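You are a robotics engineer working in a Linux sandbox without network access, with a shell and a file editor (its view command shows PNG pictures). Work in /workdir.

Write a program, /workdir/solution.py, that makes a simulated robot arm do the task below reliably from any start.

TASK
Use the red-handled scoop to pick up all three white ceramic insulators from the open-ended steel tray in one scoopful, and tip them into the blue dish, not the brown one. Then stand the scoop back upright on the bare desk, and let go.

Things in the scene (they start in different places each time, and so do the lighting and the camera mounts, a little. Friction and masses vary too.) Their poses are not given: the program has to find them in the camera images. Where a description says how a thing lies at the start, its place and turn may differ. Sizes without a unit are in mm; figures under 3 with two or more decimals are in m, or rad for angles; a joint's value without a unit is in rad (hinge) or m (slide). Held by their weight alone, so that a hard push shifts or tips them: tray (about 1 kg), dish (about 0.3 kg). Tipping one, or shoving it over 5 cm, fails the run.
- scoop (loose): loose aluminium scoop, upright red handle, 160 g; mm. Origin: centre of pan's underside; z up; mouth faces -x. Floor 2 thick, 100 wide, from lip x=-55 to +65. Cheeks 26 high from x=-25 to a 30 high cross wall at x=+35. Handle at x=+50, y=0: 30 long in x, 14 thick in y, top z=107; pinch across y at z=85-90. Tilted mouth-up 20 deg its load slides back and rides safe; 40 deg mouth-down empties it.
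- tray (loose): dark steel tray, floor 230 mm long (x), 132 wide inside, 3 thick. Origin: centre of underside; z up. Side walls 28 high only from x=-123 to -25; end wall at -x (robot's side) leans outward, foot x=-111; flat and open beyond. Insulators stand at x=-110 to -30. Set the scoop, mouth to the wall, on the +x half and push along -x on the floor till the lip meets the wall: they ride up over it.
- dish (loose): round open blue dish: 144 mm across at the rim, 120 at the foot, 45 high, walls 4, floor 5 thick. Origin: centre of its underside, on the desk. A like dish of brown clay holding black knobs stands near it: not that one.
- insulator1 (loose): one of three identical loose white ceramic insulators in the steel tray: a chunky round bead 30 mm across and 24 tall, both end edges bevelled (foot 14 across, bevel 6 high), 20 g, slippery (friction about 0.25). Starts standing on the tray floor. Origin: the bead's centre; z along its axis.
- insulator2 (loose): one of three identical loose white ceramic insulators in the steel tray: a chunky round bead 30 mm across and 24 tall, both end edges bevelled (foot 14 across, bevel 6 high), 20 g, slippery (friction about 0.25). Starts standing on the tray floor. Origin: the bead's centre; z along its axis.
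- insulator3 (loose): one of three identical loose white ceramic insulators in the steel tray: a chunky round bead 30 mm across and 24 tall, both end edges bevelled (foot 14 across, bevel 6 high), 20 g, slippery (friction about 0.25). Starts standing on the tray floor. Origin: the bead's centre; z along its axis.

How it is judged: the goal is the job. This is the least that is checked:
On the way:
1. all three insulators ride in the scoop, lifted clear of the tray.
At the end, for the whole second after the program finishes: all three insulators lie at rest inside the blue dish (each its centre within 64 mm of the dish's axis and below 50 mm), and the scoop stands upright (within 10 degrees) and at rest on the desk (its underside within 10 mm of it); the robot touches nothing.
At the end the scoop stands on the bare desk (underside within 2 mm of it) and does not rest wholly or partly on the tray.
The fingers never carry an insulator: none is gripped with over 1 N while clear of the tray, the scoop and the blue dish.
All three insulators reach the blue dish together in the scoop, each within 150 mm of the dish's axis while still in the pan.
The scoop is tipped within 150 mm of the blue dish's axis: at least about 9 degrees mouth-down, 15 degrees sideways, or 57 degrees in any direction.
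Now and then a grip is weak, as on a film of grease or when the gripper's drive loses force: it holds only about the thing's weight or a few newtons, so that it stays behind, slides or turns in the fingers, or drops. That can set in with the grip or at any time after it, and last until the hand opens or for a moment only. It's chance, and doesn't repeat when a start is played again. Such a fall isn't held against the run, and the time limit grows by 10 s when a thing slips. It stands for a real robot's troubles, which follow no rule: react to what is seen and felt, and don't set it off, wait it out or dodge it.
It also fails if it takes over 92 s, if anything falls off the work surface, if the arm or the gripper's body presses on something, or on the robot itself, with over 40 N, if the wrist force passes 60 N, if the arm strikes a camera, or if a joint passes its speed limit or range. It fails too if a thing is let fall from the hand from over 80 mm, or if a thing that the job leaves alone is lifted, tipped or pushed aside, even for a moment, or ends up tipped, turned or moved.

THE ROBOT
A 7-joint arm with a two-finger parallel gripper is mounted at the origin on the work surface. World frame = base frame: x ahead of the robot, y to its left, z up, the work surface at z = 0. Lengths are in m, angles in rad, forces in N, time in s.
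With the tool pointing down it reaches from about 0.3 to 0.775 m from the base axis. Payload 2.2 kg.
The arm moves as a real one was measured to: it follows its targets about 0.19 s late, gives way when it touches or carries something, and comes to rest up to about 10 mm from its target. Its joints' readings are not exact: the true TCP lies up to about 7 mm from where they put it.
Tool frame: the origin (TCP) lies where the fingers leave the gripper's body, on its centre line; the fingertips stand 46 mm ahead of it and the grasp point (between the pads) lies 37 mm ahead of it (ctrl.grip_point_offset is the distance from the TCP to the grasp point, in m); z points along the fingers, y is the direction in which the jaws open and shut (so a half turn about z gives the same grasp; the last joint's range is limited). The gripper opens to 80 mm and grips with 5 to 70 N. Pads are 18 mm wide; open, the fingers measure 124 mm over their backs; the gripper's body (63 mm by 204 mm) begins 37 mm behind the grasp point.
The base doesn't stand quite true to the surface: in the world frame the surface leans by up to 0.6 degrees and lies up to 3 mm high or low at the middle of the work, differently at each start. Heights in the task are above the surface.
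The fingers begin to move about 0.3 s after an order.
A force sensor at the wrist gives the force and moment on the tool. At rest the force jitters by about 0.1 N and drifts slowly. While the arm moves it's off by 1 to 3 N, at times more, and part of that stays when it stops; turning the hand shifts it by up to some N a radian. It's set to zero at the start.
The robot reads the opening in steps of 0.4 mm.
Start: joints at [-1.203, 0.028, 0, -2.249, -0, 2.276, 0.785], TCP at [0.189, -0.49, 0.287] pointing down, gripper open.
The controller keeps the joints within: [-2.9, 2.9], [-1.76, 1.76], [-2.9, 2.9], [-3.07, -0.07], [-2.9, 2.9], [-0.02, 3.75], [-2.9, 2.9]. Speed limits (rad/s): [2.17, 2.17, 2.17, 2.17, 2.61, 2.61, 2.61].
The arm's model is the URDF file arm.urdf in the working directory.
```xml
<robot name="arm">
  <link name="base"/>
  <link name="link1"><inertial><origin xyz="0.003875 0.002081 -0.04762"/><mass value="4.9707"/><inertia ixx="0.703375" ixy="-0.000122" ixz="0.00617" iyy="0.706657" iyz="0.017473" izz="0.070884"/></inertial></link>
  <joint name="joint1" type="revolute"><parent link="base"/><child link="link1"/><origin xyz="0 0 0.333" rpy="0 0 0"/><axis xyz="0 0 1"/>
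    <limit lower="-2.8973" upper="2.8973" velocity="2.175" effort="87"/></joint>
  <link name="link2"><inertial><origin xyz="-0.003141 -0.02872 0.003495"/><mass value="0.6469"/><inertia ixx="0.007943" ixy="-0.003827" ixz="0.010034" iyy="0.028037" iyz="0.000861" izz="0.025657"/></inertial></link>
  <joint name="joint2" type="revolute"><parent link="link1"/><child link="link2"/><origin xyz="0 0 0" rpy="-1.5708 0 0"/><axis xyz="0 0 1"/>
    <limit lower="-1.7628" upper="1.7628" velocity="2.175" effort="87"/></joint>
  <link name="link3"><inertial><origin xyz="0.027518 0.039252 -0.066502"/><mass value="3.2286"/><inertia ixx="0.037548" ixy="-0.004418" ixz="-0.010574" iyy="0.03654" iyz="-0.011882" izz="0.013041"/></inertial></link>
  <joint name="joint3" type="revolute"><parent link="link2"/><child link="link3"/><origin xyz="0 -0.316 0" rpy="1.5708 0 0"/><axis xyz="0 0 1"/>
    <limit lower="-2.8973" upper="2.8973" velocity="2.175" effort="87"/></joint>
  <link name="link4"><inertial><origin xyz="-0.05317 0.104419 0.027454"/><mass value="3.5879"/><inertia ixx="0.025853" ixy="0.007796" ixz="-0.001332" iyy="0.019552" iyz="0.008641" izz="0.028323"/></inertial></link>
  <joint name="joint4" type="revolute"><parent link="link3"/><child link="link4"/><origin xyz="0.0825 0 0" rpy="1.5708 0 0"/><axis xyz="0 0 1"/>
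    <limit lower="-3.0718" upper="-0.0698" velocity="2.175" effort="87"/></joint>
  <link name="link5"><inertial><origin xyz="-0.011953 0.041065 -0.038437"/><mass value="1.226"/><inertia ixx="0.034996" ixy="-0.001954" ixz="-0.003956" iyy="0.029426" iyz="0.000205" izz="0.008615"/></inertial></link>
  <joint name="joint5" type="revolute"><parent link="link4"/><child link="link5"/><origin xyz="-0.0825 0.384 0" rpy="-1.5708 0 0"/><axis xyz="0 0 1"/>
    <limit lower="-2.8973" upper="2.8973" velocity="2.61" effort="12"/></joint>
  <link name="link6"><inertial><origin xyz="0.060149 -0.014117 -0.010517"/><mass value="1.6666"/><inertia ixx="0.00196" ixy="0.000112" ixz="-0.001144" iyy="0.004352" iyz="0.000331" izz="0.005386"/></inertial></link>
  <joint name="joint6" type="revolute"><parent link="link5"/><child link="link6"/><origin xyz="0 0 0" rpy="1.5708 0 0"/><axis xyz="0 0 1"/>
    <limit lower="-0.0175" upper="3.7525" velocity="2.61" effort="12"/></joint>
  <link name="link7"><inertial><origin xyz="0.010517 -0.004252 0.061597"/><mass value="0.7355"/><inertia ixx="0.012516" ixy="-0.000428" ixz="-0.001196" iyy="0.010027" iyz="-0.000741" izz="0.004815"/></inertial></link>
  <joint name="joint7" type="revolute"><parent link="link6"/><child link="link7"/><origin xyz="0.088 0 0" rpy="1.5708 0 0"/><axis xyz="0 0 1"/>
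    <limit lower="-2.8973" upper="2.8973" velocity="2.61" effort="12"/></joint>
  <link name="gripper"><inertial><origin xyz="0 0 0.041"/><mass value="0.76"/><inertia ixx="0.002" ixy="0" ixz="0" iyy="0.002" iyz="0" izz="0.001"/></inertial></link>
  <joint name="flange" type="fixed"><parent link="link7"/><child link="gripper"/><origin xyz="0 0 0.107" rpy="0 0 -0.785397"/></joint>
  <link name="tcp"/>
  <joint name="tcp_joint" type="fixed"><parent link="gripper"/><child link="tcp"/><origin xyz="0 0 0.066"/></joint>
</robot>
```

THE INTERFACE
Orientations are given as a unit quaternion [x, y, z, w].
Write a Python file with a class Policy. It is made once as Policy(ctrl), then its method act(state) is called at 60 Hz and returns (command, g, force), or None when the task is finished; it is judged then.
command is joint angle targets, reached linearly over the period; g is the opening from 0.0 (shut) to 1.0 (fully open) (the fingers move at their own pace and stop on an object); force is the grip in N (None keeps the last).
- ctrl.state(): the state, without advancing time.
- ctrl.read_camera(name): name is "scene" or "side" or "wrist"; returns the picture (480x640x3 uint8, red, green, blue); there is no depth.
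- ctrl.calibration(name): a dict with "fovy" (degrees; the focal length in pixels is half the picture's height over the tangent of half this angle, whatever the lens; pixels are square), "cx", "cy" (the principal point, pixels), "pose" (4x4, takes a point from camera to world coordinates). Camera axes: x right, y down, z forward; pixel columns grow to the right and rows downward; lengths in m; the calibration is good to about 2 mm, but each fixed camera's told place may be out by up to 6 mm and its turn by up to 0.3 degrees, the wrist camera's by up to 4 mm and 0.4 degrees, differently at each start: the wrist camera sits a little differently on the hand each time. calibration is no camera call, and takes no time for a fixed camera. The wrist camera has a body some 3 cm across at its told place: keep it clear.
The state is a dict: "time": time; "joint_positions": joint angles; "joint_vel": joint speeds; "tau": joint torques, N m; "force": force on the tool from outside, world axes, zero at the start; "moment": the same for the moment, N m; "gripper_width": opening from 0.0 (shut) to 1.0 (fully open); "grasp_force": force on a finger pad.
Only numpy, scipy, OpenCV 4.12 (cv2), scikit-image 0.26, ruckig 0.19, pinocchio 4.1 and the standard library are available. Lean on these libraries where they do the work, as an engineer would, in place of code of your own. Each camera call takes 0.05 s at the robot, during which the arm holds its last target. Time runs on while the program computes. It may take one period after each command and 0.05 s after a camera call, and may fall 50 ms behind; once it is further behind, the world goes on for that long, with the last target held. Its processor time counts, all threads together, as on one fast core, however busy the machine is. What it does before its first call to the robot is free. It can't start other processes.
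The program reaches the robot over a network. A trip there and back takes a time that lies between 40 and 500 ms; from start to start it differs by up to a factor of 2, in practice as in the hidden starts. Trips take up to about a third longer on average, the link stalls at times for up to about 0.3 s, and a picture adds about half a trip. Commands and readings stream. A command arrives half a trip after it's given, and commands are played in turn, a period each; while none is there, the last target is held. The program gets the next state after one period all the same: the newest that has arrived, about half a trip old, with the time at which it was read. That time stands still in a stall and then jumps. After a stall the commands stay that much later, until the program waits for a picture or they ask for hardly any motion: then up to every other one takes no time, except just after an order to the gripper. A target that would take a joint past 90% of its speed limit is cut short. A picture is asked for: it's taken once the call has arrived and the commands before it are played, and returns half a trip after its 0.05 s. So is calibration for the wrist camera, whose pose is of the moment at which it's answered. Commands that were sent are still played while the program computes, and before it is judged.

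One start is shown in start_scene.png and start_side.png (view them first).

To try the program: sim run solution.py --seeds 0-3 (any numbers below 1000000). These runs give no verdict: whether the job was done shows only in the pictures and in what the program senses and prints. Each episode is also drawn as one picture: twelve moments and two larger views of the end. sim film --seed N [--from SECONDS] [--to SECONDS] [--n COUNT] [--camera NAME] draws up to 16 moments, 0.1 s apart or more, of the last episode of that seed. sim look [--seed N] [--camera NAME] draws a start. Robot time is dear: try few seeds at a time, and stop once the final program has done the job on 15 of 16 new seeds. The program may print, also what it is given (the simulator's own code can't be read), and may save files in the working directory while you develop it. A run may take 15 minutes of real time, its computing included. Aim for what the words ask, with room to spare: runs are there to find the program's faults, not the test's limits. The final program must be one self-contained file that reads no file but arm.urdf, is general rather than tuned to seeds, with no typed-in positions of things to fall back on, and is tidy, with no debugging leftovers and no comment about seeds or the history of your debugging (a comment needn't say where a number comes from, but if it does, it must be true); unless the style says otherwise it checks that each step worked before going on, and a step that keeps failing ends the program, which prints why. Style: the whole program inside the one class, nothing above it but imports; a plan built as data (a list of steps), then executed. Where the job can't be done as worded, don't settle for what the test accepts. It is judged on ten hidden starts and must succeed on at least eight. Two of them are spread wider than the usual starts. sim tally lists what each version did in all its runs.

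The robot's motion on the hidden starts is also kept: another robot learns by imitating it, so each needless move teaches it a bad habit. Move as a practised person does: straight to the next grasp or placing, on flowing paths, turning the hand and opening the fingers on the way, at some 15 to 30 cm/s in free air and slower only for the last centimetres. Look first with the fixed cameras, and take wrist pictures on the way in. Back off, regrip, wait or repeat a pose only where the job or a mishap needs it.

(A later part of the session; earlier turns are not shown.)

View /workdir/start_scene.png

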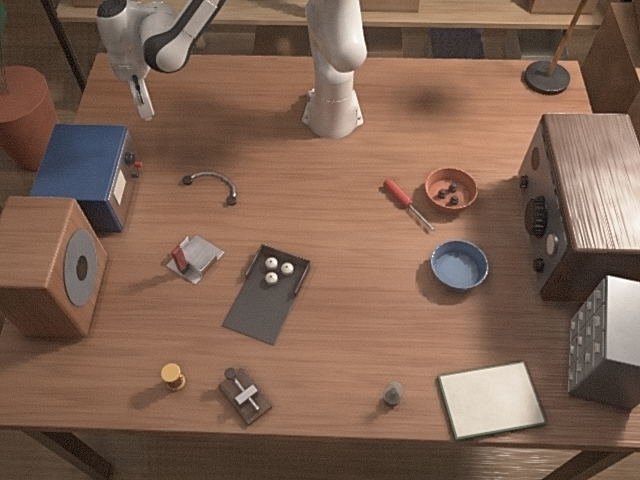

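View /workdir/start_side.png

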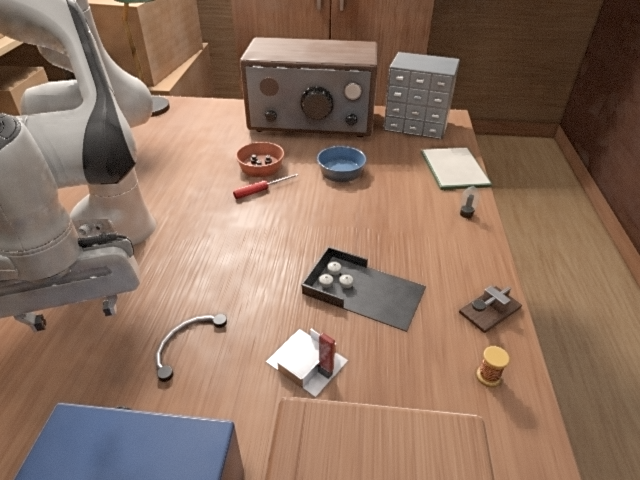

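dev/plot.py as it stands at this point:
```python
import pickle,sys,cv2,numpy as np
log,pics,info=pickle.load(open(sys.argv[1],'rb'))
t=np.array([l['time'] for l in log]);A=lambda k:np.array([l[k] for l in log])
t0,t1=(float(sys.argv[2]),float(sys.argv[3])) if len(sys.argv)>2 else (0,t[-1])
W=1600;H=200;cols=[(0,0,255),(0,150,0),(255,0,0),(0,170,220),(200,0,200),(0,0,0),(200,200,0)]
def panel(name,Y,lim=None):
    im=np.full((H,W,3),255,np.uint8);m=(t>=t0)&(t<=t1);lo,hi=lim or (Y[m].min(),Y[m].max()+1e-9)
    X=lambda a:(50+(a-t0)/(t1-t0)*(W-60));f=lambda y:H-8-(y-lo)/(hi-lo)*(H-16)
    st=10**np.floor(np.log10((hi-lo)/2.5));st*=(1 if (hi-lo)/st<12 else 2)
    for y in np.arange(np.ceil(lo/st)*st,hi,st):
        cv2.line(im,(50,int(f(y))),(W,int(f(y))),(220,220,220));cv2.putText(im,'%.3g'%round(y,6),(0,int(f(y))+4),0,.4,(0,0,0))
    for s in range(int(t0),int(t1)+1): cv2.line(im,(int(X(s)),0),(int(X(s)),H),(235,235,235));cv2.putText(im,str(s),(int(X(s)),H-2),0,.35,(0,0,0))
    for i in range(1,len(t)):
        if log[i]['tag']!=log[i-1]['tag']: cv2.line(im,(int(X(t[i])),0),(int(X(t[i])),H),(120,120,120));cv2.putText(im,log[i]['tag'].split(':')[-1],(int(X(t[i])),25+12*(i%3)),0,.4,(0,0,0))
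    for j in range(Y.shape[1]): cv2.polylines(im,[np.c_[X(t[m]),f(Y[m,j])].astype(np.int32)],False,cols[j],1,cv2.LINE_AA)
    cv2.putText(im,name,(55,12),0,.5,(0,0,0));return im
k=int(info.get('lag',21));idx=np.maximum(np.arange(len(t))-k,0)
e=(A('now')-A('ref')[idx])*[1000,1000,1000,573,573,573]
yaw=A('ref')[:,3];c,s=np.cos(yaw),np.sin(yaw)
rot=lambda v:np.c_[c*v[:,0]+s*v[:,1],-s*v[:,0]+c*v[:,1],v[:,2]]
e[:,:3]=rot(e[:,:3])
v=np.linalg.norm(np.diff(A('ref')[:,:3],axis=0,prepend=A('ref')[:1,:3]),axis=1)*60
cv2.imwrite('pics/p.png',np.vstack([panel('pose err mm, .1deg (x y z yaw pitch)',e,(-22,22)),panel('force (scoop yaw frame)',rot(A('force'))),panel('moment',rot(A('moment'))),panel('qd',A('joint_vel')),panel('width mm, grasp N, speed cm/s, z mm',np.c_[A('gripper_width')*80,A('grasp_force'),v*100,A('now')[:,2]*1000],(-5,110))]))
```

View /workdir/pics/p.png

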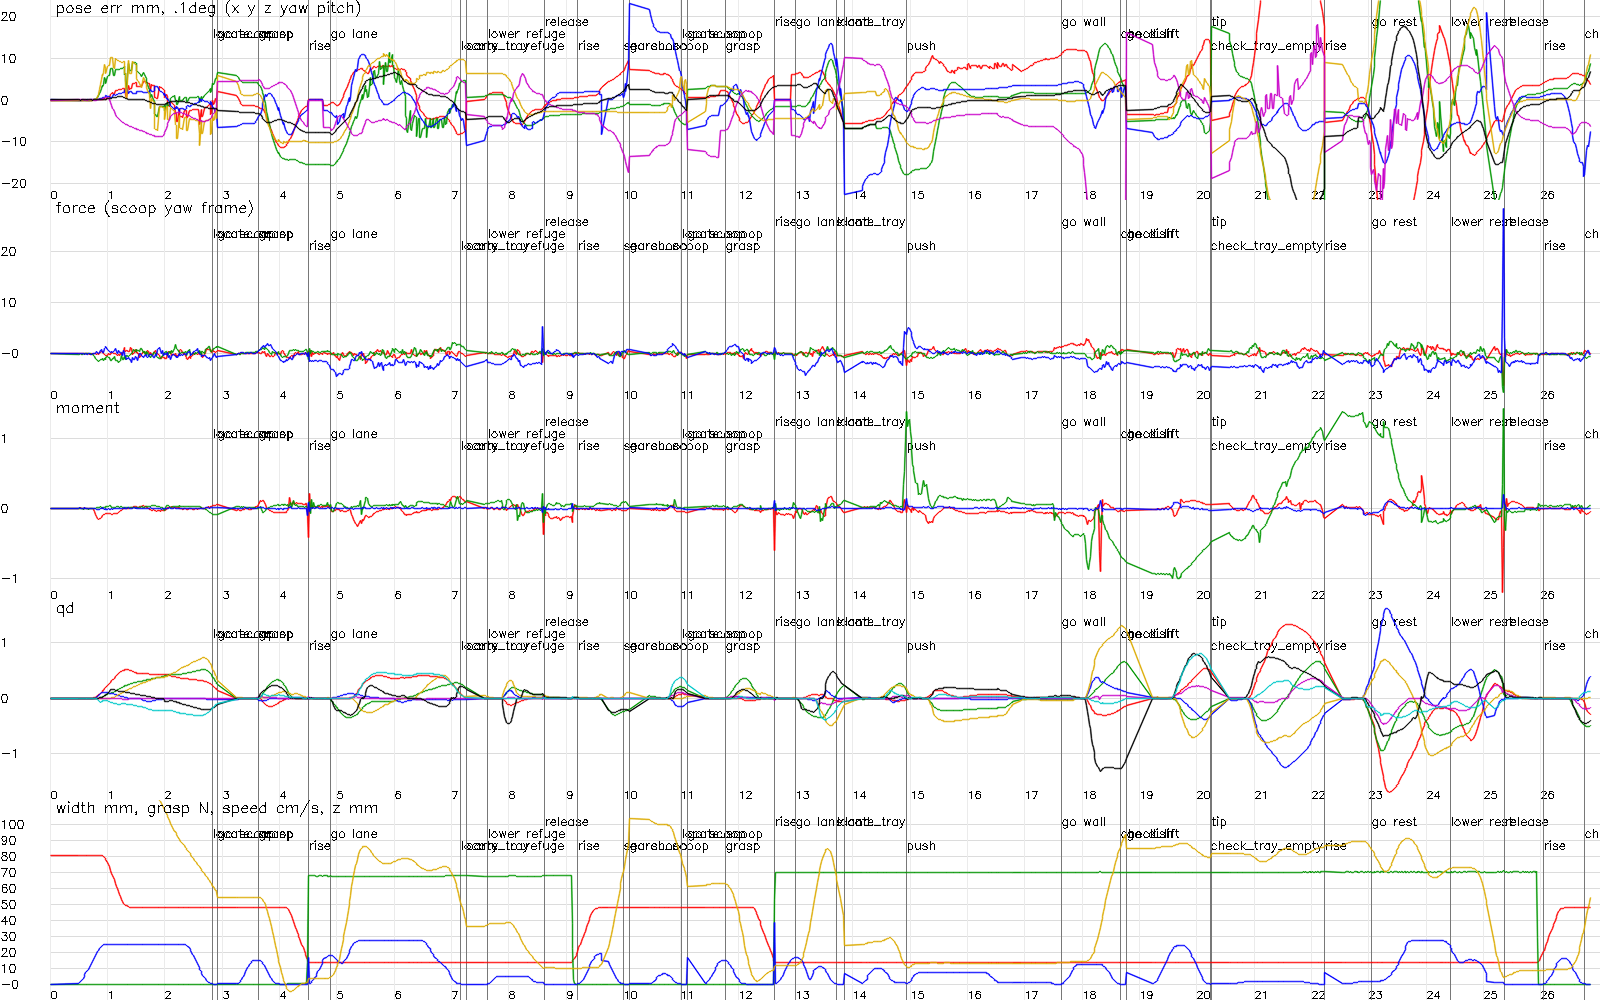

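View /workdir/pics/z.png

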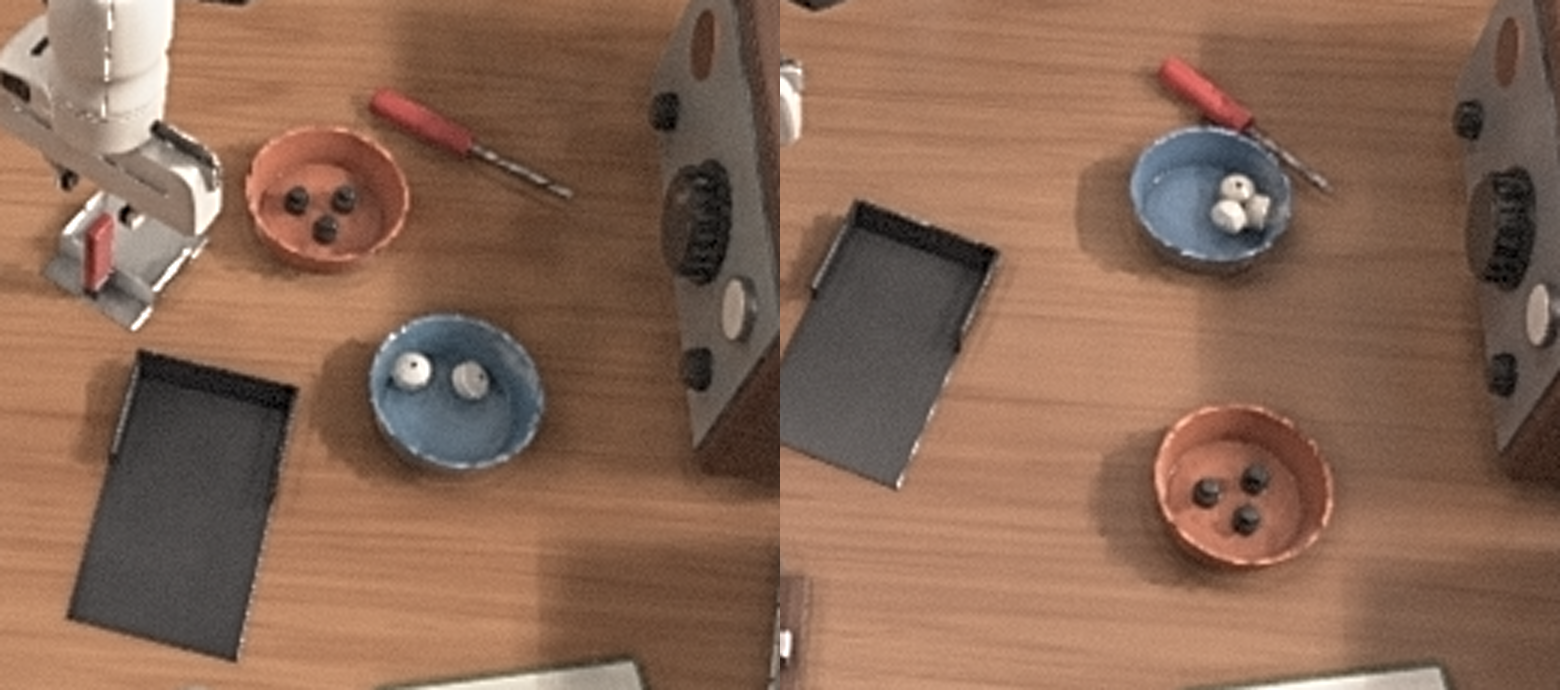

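```bash
cd /workdir; sim film --seed 2 --from 17.4 --to 22.8 --n 12 --camera side; cat > dev/jp.py <<'E'
import pickle,sys,cv2,numpy as np
def load(f):
    log,pics,info=pickle.load(open(f,'rb'));A=lambda k:np.array([l[k] for l in log]);t=A('time');n=len(t);clock=np.arange(n)/60.
    cuts=[0]+sorted({int(np.searchsorted(t,p['t']-1e-6)) for p in pics})+[n]
    for a,b in zip(cuts,cuts[1:]):
        if b>a: clock[a:b]+=np.percentile((t-clock)[min(a+3,b-1):b],80)
    return log,pics,A,t,np.maximum.accumulate(clock)
if __name__=='__main__':
  log,pics,A,t,clock=load(sys.argv[1]);t0,t1,d=map(float,sys.argv[2:5]);q=A('joint_positions');qd=A('joint_vel');W,H=1600,150;ims=[]
  for j in range(7):
    im=np.full((H,W,3),255,np.uint8);X=lambda a:(a-t0)/(t1-t0)*W
    for y in range(-40,41,10): cv2.line(im,(0,int(75-1.7*y)),(W,int(75-1.7*y)),(120,)*3 if y==0 else (225,)*3)
    for s in range(int(t0),int(t1)+1): cv2.putText(im,str(s),(int(X(s)),H-2),0,.4,(0,0,0))
    for Y,c in (((q[:,j]-np.interp(t-d,clock,A('q')[:,j]))*1000,(0,0,255)),((np.interp(t-d,clock,(A('cmd')-A('q'))[:,j]))*1000,(255,0,0)),(qd[:,j]*60,(0,160,0))):
        cv2.polylines(im,[np.c_[X(t),75-1.7*Y].astype(np.int32)],False,c,1,cv2.LINE_AA)
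    ims.append(im)
  cv2.imwrite('pics/p.png',np.vstack(ims))
E
python dev/jp.py logs/r_e73c.pkl 0 18 0.36; ls -t pics | head -3
```

```text
picture: /workdir/pics/part_0_2.png
p.png
part_0_2.png
z.png
```

View /workdir/pics/part_0_2.png

View /workdir/pics/p.png

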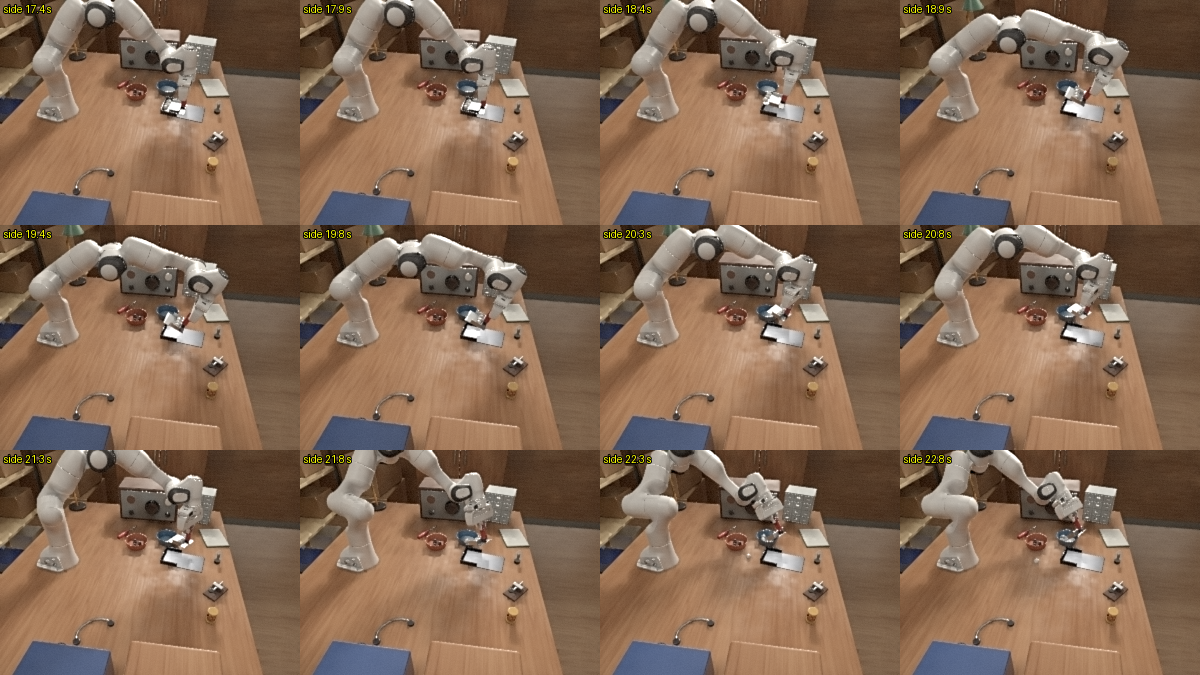

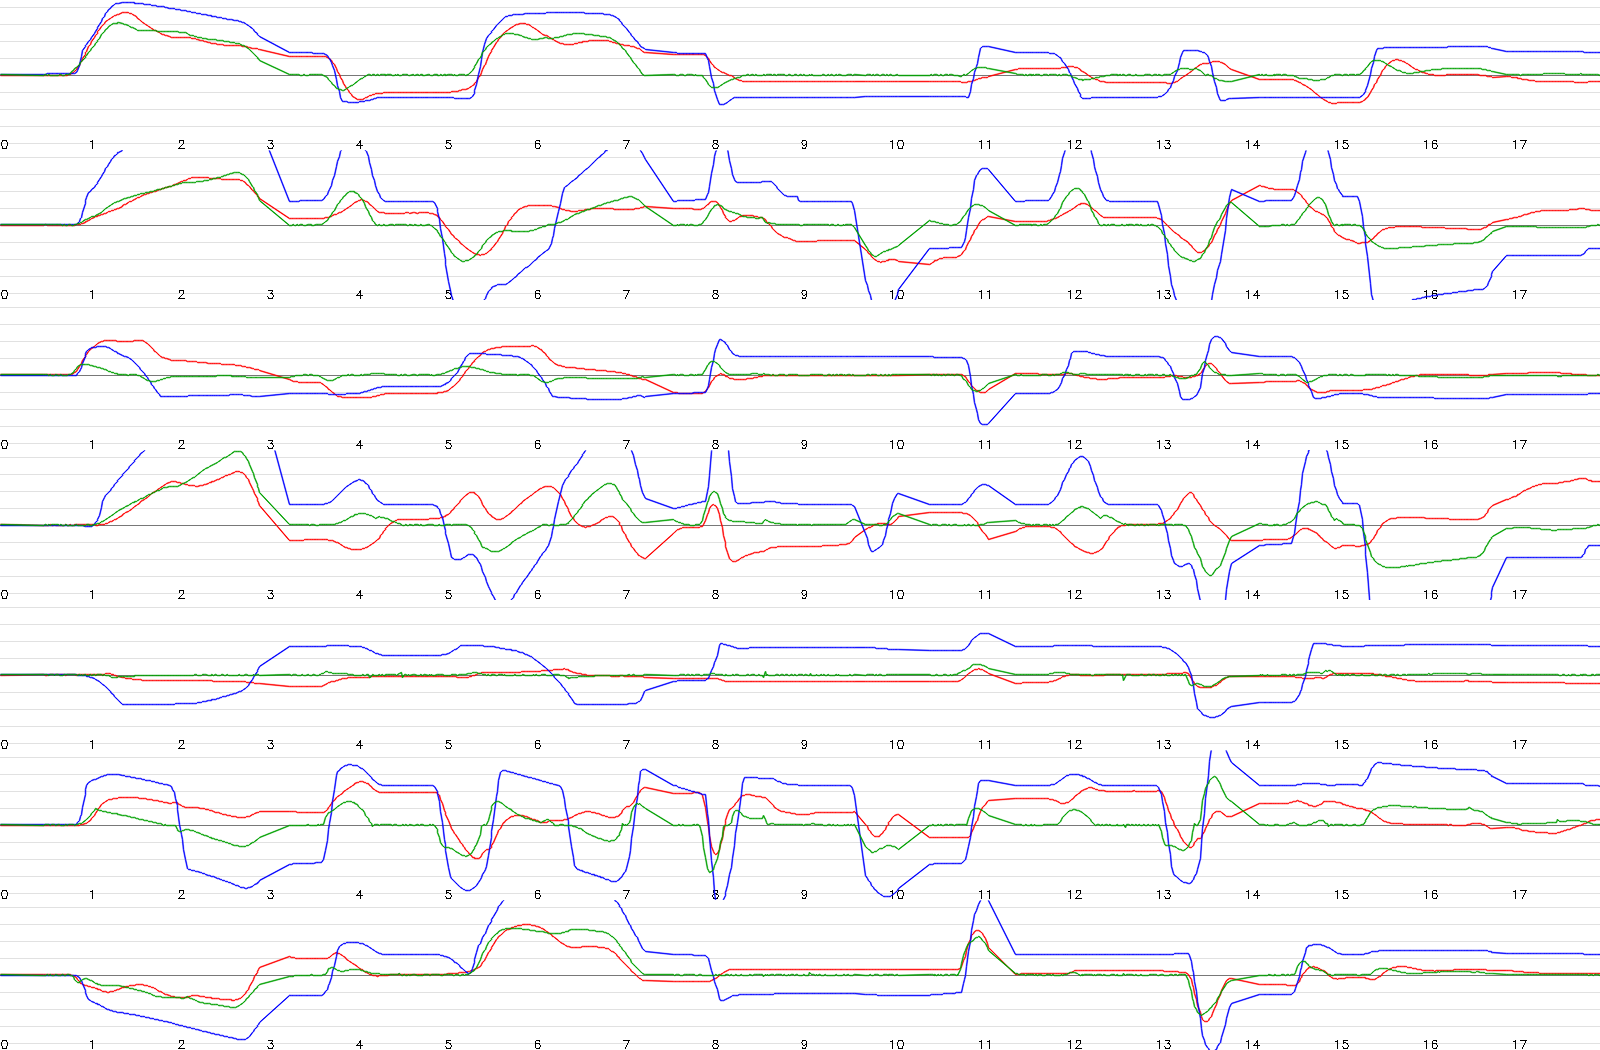

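```bash
cd /workdir; cat > dev/id2.py <<'E'
import sys;sys.path.insert(0,'dev')
import numpy as np,pinocchio as pin,pickle
from jp import load
from scipy.optimize import least_squares
from scipy.signal import savgol_filter
np.set_printoptions(precision=3,suppress=True,linewidth=200)
m=pin.buildModelFromUrdf('arm.urdf');da=m.createData();fid=m.getFrameId('gripper');tid=m.getFrameId('tcp')
R=[]
for f in sys.argv[1:]:
    log,pics,A,t,clock=load(f);cmd=A('cmd') if 'cmd' in log[0] else A('q')
    u,i=np.unique(t,return_index=True);qd=A('joint_vel')[i];q=A('joint_positions')[i]
    g=np.arange(u[0],u[-1],1/120);acc=savgol_filter(np.array([np.interp(g,u,x) for x in qd.T]),13,2,deriv=1,delta=1/120);qdd=np.array([np.interp(u,g,x) for x in acc]).T
    gap=np.convolve(np.r_[0,np.diff(u)]>0.06,np.ones(13),'same')>0
    tag=A('tag')[i];ok=~gap&np.array([not any(w in x for w in('push','land','touch','lower','grasp','release','close','open','wall','tilt')) for x in tag])&(np.abs(qd).max(1)>.03)
    k=np.where(ok)[0][::2]
    J=np.array([pin.computeFrameJacobian(m,da,q[j],fid,pin.LOCAL_WORLD_ALIGNED) for j in k]);Jt=np.array([pin.computeFrameJacobian(m,da,q[j],tid,pin.LOCAL_WORLD_ALIGNED) for j in k])
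    dyn=np.array([pin.rnea(m,da,q[j],qd[j],qdd[j])-pin.computeGeneralizedGravity(m,da,q[j]) for j in k])
    R.append(dict(t=u[k],q=q[k],qd=qd[k],qdd=qdd[k],J=J,Jt=Jt,dyn=dyn,held=A('grasp_force')[i][k]>5,clock=clock,cmd=cmd,name=f))
def unpack(x): return np.exp(x[:7]),np.exp(x[7:9]).repeat(3),x[9:16],x[16:18].repeat(3),x[18:25],x[25:32],x[32:39],x[39],x[40:]
def res(x,split=False):
    Kq,Kx,Dq,Dx,f,b,arm,mass,d=unpack(x);out=[]
    for r,dd in zip(R,d):
        J=r['J'];K=np.einsum('nai,a,naj->nij',J,Kx,J)+np.diag(Kq);D=np.einsum('nai,a,naj->nij',J,Dx,J)+np.diag(Dq)
        tau=r['dyn']+arm*r['qdd']+np.einsum('nij,nj->ni',D,r['qd'])+f*np.tanh(r['qd']/.01)+b+(1.7*r['held']+mass)[:,None]*r['Jt'][:,2]
        e=np.array([np.interp(r['t']-dd,r['clock'],c) for c in r['cmd'].T]).T-r['q']
        T=np.einsum('nij,nj->ni',K,e)-tau
        out.append(np.where(np.abs(r['qd'])>.02,T/np.sqrt(np.einsum('nii->ni',K)*30),0))
    return out if split else np.concatenate(out).ravel()
x0=np.r_[np.log([40,30,50,25,35,25,10]),np.log([750,15]),[4,6,5,5,3,2,1],[37,2],[1]*7,[0]*7,[.1]*7,0,[.2]*len(R)]
s=least_squares(res,x0,loss='soft_l1',f_scale=.004,max_nfev=40)
for n,v in zip('Kq Kx Dq Dx f b arm mass d'.split(),unpack(s.x)): print(n,v)
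for r,o in zip(R,res(s.x,True)): print(r['name'],len(o),np.sqrt((o**2).sum(0)/(o!=0).sum(0))*1000,'friction rest',(o*np.sign(r['qd'])).sum(0)/(o!=0).sum(0)*1000)
E
time python dev/id2.py logs/e000.pkl logs/r_*.pkl
```

```text
Kq [17.587 21.401 29.692 18.895 11.772 18.709  6.683]
Kx [353.093 353.093 353.093  15.167  15.167  15.167]
Dq [2.86  5.865 3.769 4.179 1.085 1.373 0.857]
Dx [32.762 32.762 32.762  2.007  2.007  2.007]
f [0.386 0.837 0.271 0.631 0.414 0.636 0.294]
b [ 0.084 -0.027  0.189 -0.11   0.092 -0.119  0.058]
arm [-0.055 -0.052  0.089  0.116 -0.014  0.02   0.024]
mass -0.6237004763671464
d [0.235 0.214 0.31  0.253]
logs/e000.pkl 474 [ 8.101  2.424  6.36   6.316 23.072  7.274  7.407] friction rest [ 0.864  0.271 -0.588  0.02   5.964 -0.148  0.164]
logs/r_526c.pkl 561 [5.549 7.408 7.148 5.645 4.376 4.692 2.085] friction rest [-0.388 -0.388  1.154  0.669  0.038  0.313  0.352]
logs/r_7b36.pkl 212 [ 5.007  4.329  5.646  3.803 15.874  2.674  1.762] friction rest [ 0.142 -0.149 -0.486 -0.706 -8.677  0.631  0.072]
logs/r_e73c.pkl 267 [ 6.105 12.546  6.721  3.096  6.461  3.389  2.141] friction rest [-1.722  3.314 -0.01   0.191 -1.008  0.426  0.258]

real	0m16.739s
user	0m23.376s
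sys	0m4.409s
```

```bash
cd /workdir; cat > dev/id3.py <<'E'
import sys;sys.path.insert(0,'dev')
import numpy as np,pinocchio as pin
from jp import load
np.set_printoptions(precision=2,suppress=True,linewidth=200)
m=pin.buildModelFromUrdf('arm.urdf');da=m.createData();fid=m.getFrameId('gripper')
log,pics,A,t,clock=load('logs/e000.pkl')
for tt in (3.8,5.9,9.8,12.9,14.9,26.2,29.9,34,39.4):
    i=np.searchsorted(t,tt);q=log[i]['joint_positions'];e=log[i]['q']-q;J=pin.computeFrameJacobian(m,da,q,fid,pin.LOCAL_WORLD_ALIGNED)
    K=np.diag([40,30,50,25,35,25,10])+J.T@np.diag([750]*3+[15]*3)@J
    print(tt,'e',e*1000,'tau-g',A('tau')[i-8:i].mean(0)-pin.computeGeneralizedGravity(m,da,q),'Ke',K@e)
E
python dev/id3.py
python - <<'E'
s=open('/workdir/dev/id2.py').read()
s=s.replace("R.append(dict(","seg=np.searchsorted([p['t'] for p in pics],u[k])*100+(u[k]//2.5).astype(int);seg=np.unique(seg,return_inverse=True)[1]\n    R.append(dict(seg=seg,dd=np.full(seg.max()+1,.22),")
s=s.replace("for r,dd in zip(R,d):","for r in R:\n        dd=r['dd'][r['seg']]")
s=s[:s.index("x0=")]+'''x=np.r_[np.log([40,30,50,25,35,25,10]),np.log([750,15]),[4,6,5,5,3,2,1],[37,2],[.8]*7,[0]*7,[.1]*7,0]
for it in range(4):
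    G=np.arange(.08,.55,.005);E=[]
    for g in G:
        for r in R:r['dd'][:]=g
        E.append([np.bincount(r['seg'],np.abs(o).sum(1)) for r,o in zip(R,res(x,True))])
    for i,r in enumerate(R): r['dd']=G[np.argmin([e[i] for e in E],0)]
    x=least_squares(res,x,loss='soft_l1',f_scale=.002,max_nfev=15).x
for n,v in zip('Kq Kx Dq Dx f b arm mass'.split(),unpack(x)): print(n,v)
for r,o in zip(R,res(x,True)): print(r['name'],len(o),np.abs(o).sum(0)/(o!=0).sum(0)*1000,'friction rest',(o*np.sign(r['qd'])).sum(0)/(o!=0).sum(0)*1000,'\\n  ',r['dd'])
'''
open('/workdir/dev/id2.py','w').write(s)
E
OMP_NUM_THREADS=1 python dev/id2.py logs/e000.pkl logs/r_*.pkl
```

```text
3.8 e [ 30.04   6.82 -30.57  -9.65   6.04  25.44 -15.69] tau-g [ 0.59  1.33 -0.58 -1.05 -0.07  0.52 -0.34] Ke [ 1.2   1.91 -1.55 -1.85  0.09  0.34 -0.31]
5.9 e [ 13.89  10.87 -13.78   3.21   9.51  16.03 -16.22] tau-g [ 0.65  0.93 -0.58  0.05  0.2   0.47 -0.35] Ke [ 0.49  1.09 -0.76 -0.    0.24  0.46 -0.29]
9.8 e [ 12.67 -14.73 -13.    -7.61  10.34 -22.85 -16.27] tau-g [ 0.62 -0.28 -0.54 -0.76  0.27 -0.91 -0.35] Ke [ 0.44 -0.83 -0.72 -0.95  0.3  -0.97 -0.27]
12.9 e [  5.27  14.58  -4.97  31.1   13.84 -32.1   12.83] tau-g [ 0.28  0.62 -0.09  0.97  0.79 -0.94  0.32] Ke [ 0.52  0.18  0.12  1.45  0.78 -0.71  0.43]
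14.9 e [ 3.96 13.52 -3.28 20.74 12.48  8.22 12.89] tau-g [ 0.21 -0.12  0.05  1.31  0.72  0.6   0.35] Ke [ 0.52 -0.35  0.25  1.89  0.73  0.85  0.42]
26.2 e [  4.25  -6.29   0.43   5.46  -3.49 -30.7   17.52] tau-g [ 0.81 -0.83  0.55  0.32 -0.03 -1.07  0.33] Ke [ 1.44 -2.3   1.04  1.    0.03 -1.04  0.36]
29.9 e [ 25.51  14.36 -27.88  29.27  31.52 -22.24  -3.3 ] tau-g [ 1.33  0.25  0.21  1.21  1.15 -0.46  0.01] Ke [ 2.48 -0.21  0.    1.8   1.53 -0.25  0.07]
34 e [-48.64 -24.86  58.15 -16.25 -24.14 -29.27  31.22] tau-g [-0.27 -1.4   1.02 -0.29 -0.69 -0.6   0.29] Ke [-1.47 -2.43  3.38 -0.22 -0.79 -0.55  0.46]
39.4 e [-30.54   4.68  27.58   7.99  12.74  11.35 -15.71] tau-g [-0.76 -1.07  0.63  1.52  0.68  0.77 -0.3 ] Ke [-1.69 -0.89  0.92  1.93  0.55  0.89 -0.17]
Kq [11.331 36.403 19.227 29.926 19.494 20.765  6.337]
Kx [423.358 423.358 423.358  15.027  15.027  15.027]
Dq [1.314 8.755 1.529 5.242 1.461 0.757 0.608]
Dx [24.316 24.316 24.316  1.332  1.332  1.332]
f [0.3   1.014 0.118 0.834 0.534 0.661 0.276]
b [ 0.068  0.097  0.154 -0.348  0.116 -0.183  0.058]
arm [-0.287 -0.345 -0.156 -0.157 -0.058 -0.03  -0.024]
mass -0.0924797361114308
logs/e000.pkl 474 [6.487 2.424 5.419 3.579 8.341 3.06  3.746] friction rest [-0.164  0.179 -2.615  0.076  5.61   0.601 -0.454] 
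   [0.28  0.29  0.275 0.275 0.27  0.27  0.08  0.295 0.265 0.26  0.275 0.28  0.335]
logs/r_526c.pkl 561 [6.41  5.726 6.403 4.437 3.334 3.436 1.642] friction rest [ 0.615 -1.699  1.081  0.353 -0.179  0.202 -0.101] 
   [0.255 0.255 0.26  0.26  0.26  0.255 0.255 0.255 0.26  0.26  0.255 0.25  0.23  0.255 0.255 0.255 0.3   0.26  0.245 0.25  0.235 0.255 0.265 0.255]
logs/r_7b36.pkl 212 [ 6.763  7.511  5.727  5.266 13.04   3.108  2.04 ] friction rest [ 2.535  0.483 -0.192  0.033 -9.002  0.878  0.155] 
   [0.35  0.36  0.36  0.335 0.325 0.325 0.345 0.35  0.345 0.34  0.355 0.34  0.335 0.545 0.355]
logs/r_e73c.pkl 267 [5.422 6.705 6.093 7.839 3.75  4.324 1.901] friction rest [-0.788  1.381  0.828  1.635 -1.81  -0.257  0.493] 
   [0.29  0.3   0.27  0.3   0.36  0.285 0.29  0.295 0.3   0.295 0.285 0.365]
```

```bash
cd /workdir; cat > dev/id4.py <<'E'
import sys;sys.path.insert(0,'dev')
import numpy as np,pinocchio as pin,cv2
from jp import load
from scipy.signal import savgol_filter
np.set_printoptions(precision=2,suppress=True,linewidth=200)
m=pin.buildModelFromUrdf('arm.urdf');da=m.createData();fid=m.getFrameId('gripper');tid=m.getFrameId('tcp')
def cols(J,e): return np.c_[np.diag(e),J[:3].T@J[:3]@e,J[3:].T@J[3:]@e]
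ims=[]
for f in sys.argv[1:]:
    log,pics,A,t,clock=load(f);cmd=A('cmd') if 'cmd' in log[0] else A('q');q=A('joint_positions');qd=A('joint_vel');tau=A('tau');n=len(t)
    G=np.array([pin.computeGeneralizedGravity(m,da,x) for x in q]);out=[]
    for fr in (fid,tid):
      J=np.array([pin.computeFrameJacobian(m,da,x,fr,pin.LOCAL_WORLD_ALIGNED) for x in q]);best=[]
      gap=np.convolve(np.r_[0,np.diff(t)]>0.06,np.ones(41),'same')>0;k=np.where(~gap)[0][::4]
      for d in np.arange(.1,.4,.02):
        e=np.array([np.interp(t-d,clock,c) for c in cmd.T]).T-q
        X=np.concatenate([np.c_[cols(J[i],e[i]),-cols(J[i],qd[i]),np.eye(7)] for i in k]);y=(tau-G)[k].ravel();w=np.ones(len(y))
        for _ in range(4): c=np.linalg.lstsq(X*w[:,None],y*w,rcond=None)[0];r=X@c-y;w=1/np.sqrt(1+(r/.1)**2)
        best.append((np.mean(np.abs(r)),d,c))
      r,d,c=min(best,key=lambda b:b[0]);print(f,'res %.3f d %.2f'%(r,d),'K',c[:9],'D',c[9:18],'b',c[18:])
    u,i=np.unique(t,return_index=True);g=np.arange(u[0],u[-1],1/120);acc=savgol_filter(np.array([np.interp(g,u,x) for x in qd[i].T]),13,2,deriv=1,delta=1/120);qdd=np.array([np.interp(t,g,x) for x in acc]).T
    fr=tau-np.array([pin.rnea(m,da,*a) for a in zip(q,qd,qdd)])-1.6*J[:,2]*(A('grasp_force')>5)[:,None]
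    ok=~gap&np.array([not any(w in x for w in('push','land','touch','lower','grasp','release','close','open','wall','tilt')) for x in A('tag')]);row=[];C=[]
    for j in range(7):
        k=ok&(np.abs(qd[:,j])>.02);X=np.c_[np.sign(qd[:,j]),qd[:,j],qdd[:,j],np.ones(n)][k];C.append(np.linalg.lstsq(X,fr[k,j],rcond=None)[0])
        im=np.full((220,228,3),255,np.uint8);cv2.line(im,(114,0),(114,220),(200,)*3)
        for y in(-2,-1,0,1,2):cv2.line(im,(0,110-45*y),(228,110-45*y),(200,)*3)
        for a,b in zip(qd[ok,j],fr[ok,j]): cv2.circle(im,(int(114+100*np.sign(a)*np.sqrt(abs(a))),int(110-45*b)),0,(200,0,0))
        row.append(im)
    print('   f,b,I,bias',*np.array(C).T);ims.append(np.hstack(row))
cv2.imwrite('pics/p.png',np.vstack(ims))
E
OMP_NUM_THREADS=1 python dev/id4.py logs/e000.pkl logs/r_*.pkl
```

```text
logs/e000.pkl res 0.114 d 0.22 K [ 38.53  26.89  49.84  26.06  31.52  23.44   8.32 395.52  16.54] D [ 6.09  6.81  6.3   5.92  3.49  1.79  1.12 38.72  2.36] b [ 0.03  0.24  0.05 -0.06 -0.01 -0.03 -0.07]
logs/e000.pkl res 0.152 d 0.22 K [ 39.66  34.73  47.96  22.59  34.25  23.49   9.92 365.34  14.02] D [ 6.07  7.7   5.92  5.35  3.87  1.5   1.32 35.17  2.04] b [-0.05  0.25 -0.03 -0.15 -0.03 -0.01 -0.05]
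   f,b,I,bias [0.81 1.09 0.58 0.85 0.91 0.73 0.37] [ 0.    0.41  0.13 -0.18  0.04  0.14 -0.01] [0.17 0.14 0.15 0.16 0.05 0.03 0.04] [ 0.12  0.48  0.26 -0.45  0.14 -0.22 -0.01]
logs/r_526c.pkl res 0.097 d 0.22 K [ 38.84  29.82  49.96  26.54  34.94  25.2    9.64 422.65  15.13] D [ 5.48  7.56  6.12  5.78  3.71  1.83  1.18 36.16  1.86] b [-0.11  0.07 -0.08 -0.31 -0.01 -0.08 -0.07]
logs/r_526c.pkl res 0.139 d 0.22 K [ 39.63  37.67  48.94  22.38  34.4   28.18   9.97 377.48  14.27] D [ 5.51  8.17  6.48  5.04  3.73  2.13  1.25 31.66  1.66] b [-0.17  0.1  -0.16 -0.42 -0.02 -0.07 -0.06]
   f,b,I,bias [0.68 1.03 0.59 0.79 0.85 0.75 0.33] [ 0.04  0.18  0.2  -0.    0.15  0.1   0.05] [0.13 0.17 0.19 0.21 0.06 0.03 0.05] [ 0.1   0.07  0.32 -0.62  0.13 -0.23 -0.01]
logs/r_7b36.pkl res 0.095 d 0.30 K [ 37.36  28.23  55.12  23.57  34.4   23.87  10.24 377.04  14.62] D [ 6.93  6.93  6.12  5.73 -0.55  1.9   1.53 34.63  2.04] b [ 0.11  0.16  0.12 -0.14 -0.01 -0.06 -0.07]
logs/r_7b36.pkl res 0.122 d 0.30 K [ 61.14  36.44  44.82  18.38  36.82  30.19  11.94 349.17   9.45] D [10.11  7.83  5.14  4.9  -1.17  2.68  1.71 31.88  1.19] b [ 0.12  0.18  0.14 -0.19 -0.   -0.07 -0.05]
   f,b,I,bias [0.91 0.99 0.47 0.72 2.23 0.73 0.36] [ -0.41   0.59   1.48   0.13 -57.4    0.32   0.03] [ 0.1   0.23  0.23  0.24 -0.85  0.05  0.05] [ 0.03  0.39  0.17 -0.61  0.34 -0.24 -0.02]
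logs/r_e73c.pkl res 0.172 d 0.26 K [ 35.83  29.51  44.82  25.35  32.37  23.89   8.78 421.21  17.06] D [ 4.99  7.47  5.28  5.61  3.15  1.74  1.19 35.82  1.98] b [-0.29  0.13 -0.12 -0.18  0.   -0.07 -0.08]
logs/r_e73c.pkl res 0.228 d 0.26 K [ 47.08  39.73  30.53  19.4   32.86  25.88   9.34 371.73  15.8 ] D [ 5.92  8.62  3.88  4.7   3.74  1.78  1.22 31.    1.83] b [-0.41  0.19 -0.26 -0.27 -0.04 -0.12 -0.07]
   f,b,I,bias [0.47 1.24 0.48 0.78 0.85 0.76 0.35] [ 0.31  0.1   0.28 -0.14  0.21  0.14  0.01] [0.08 0.19 0.25 0.2  0.07 0.03 0.06] [ 0.03  0.28  0.24 -0.44  0.22 -0.2  -0.01]
```

View /workdir/pics/p.png

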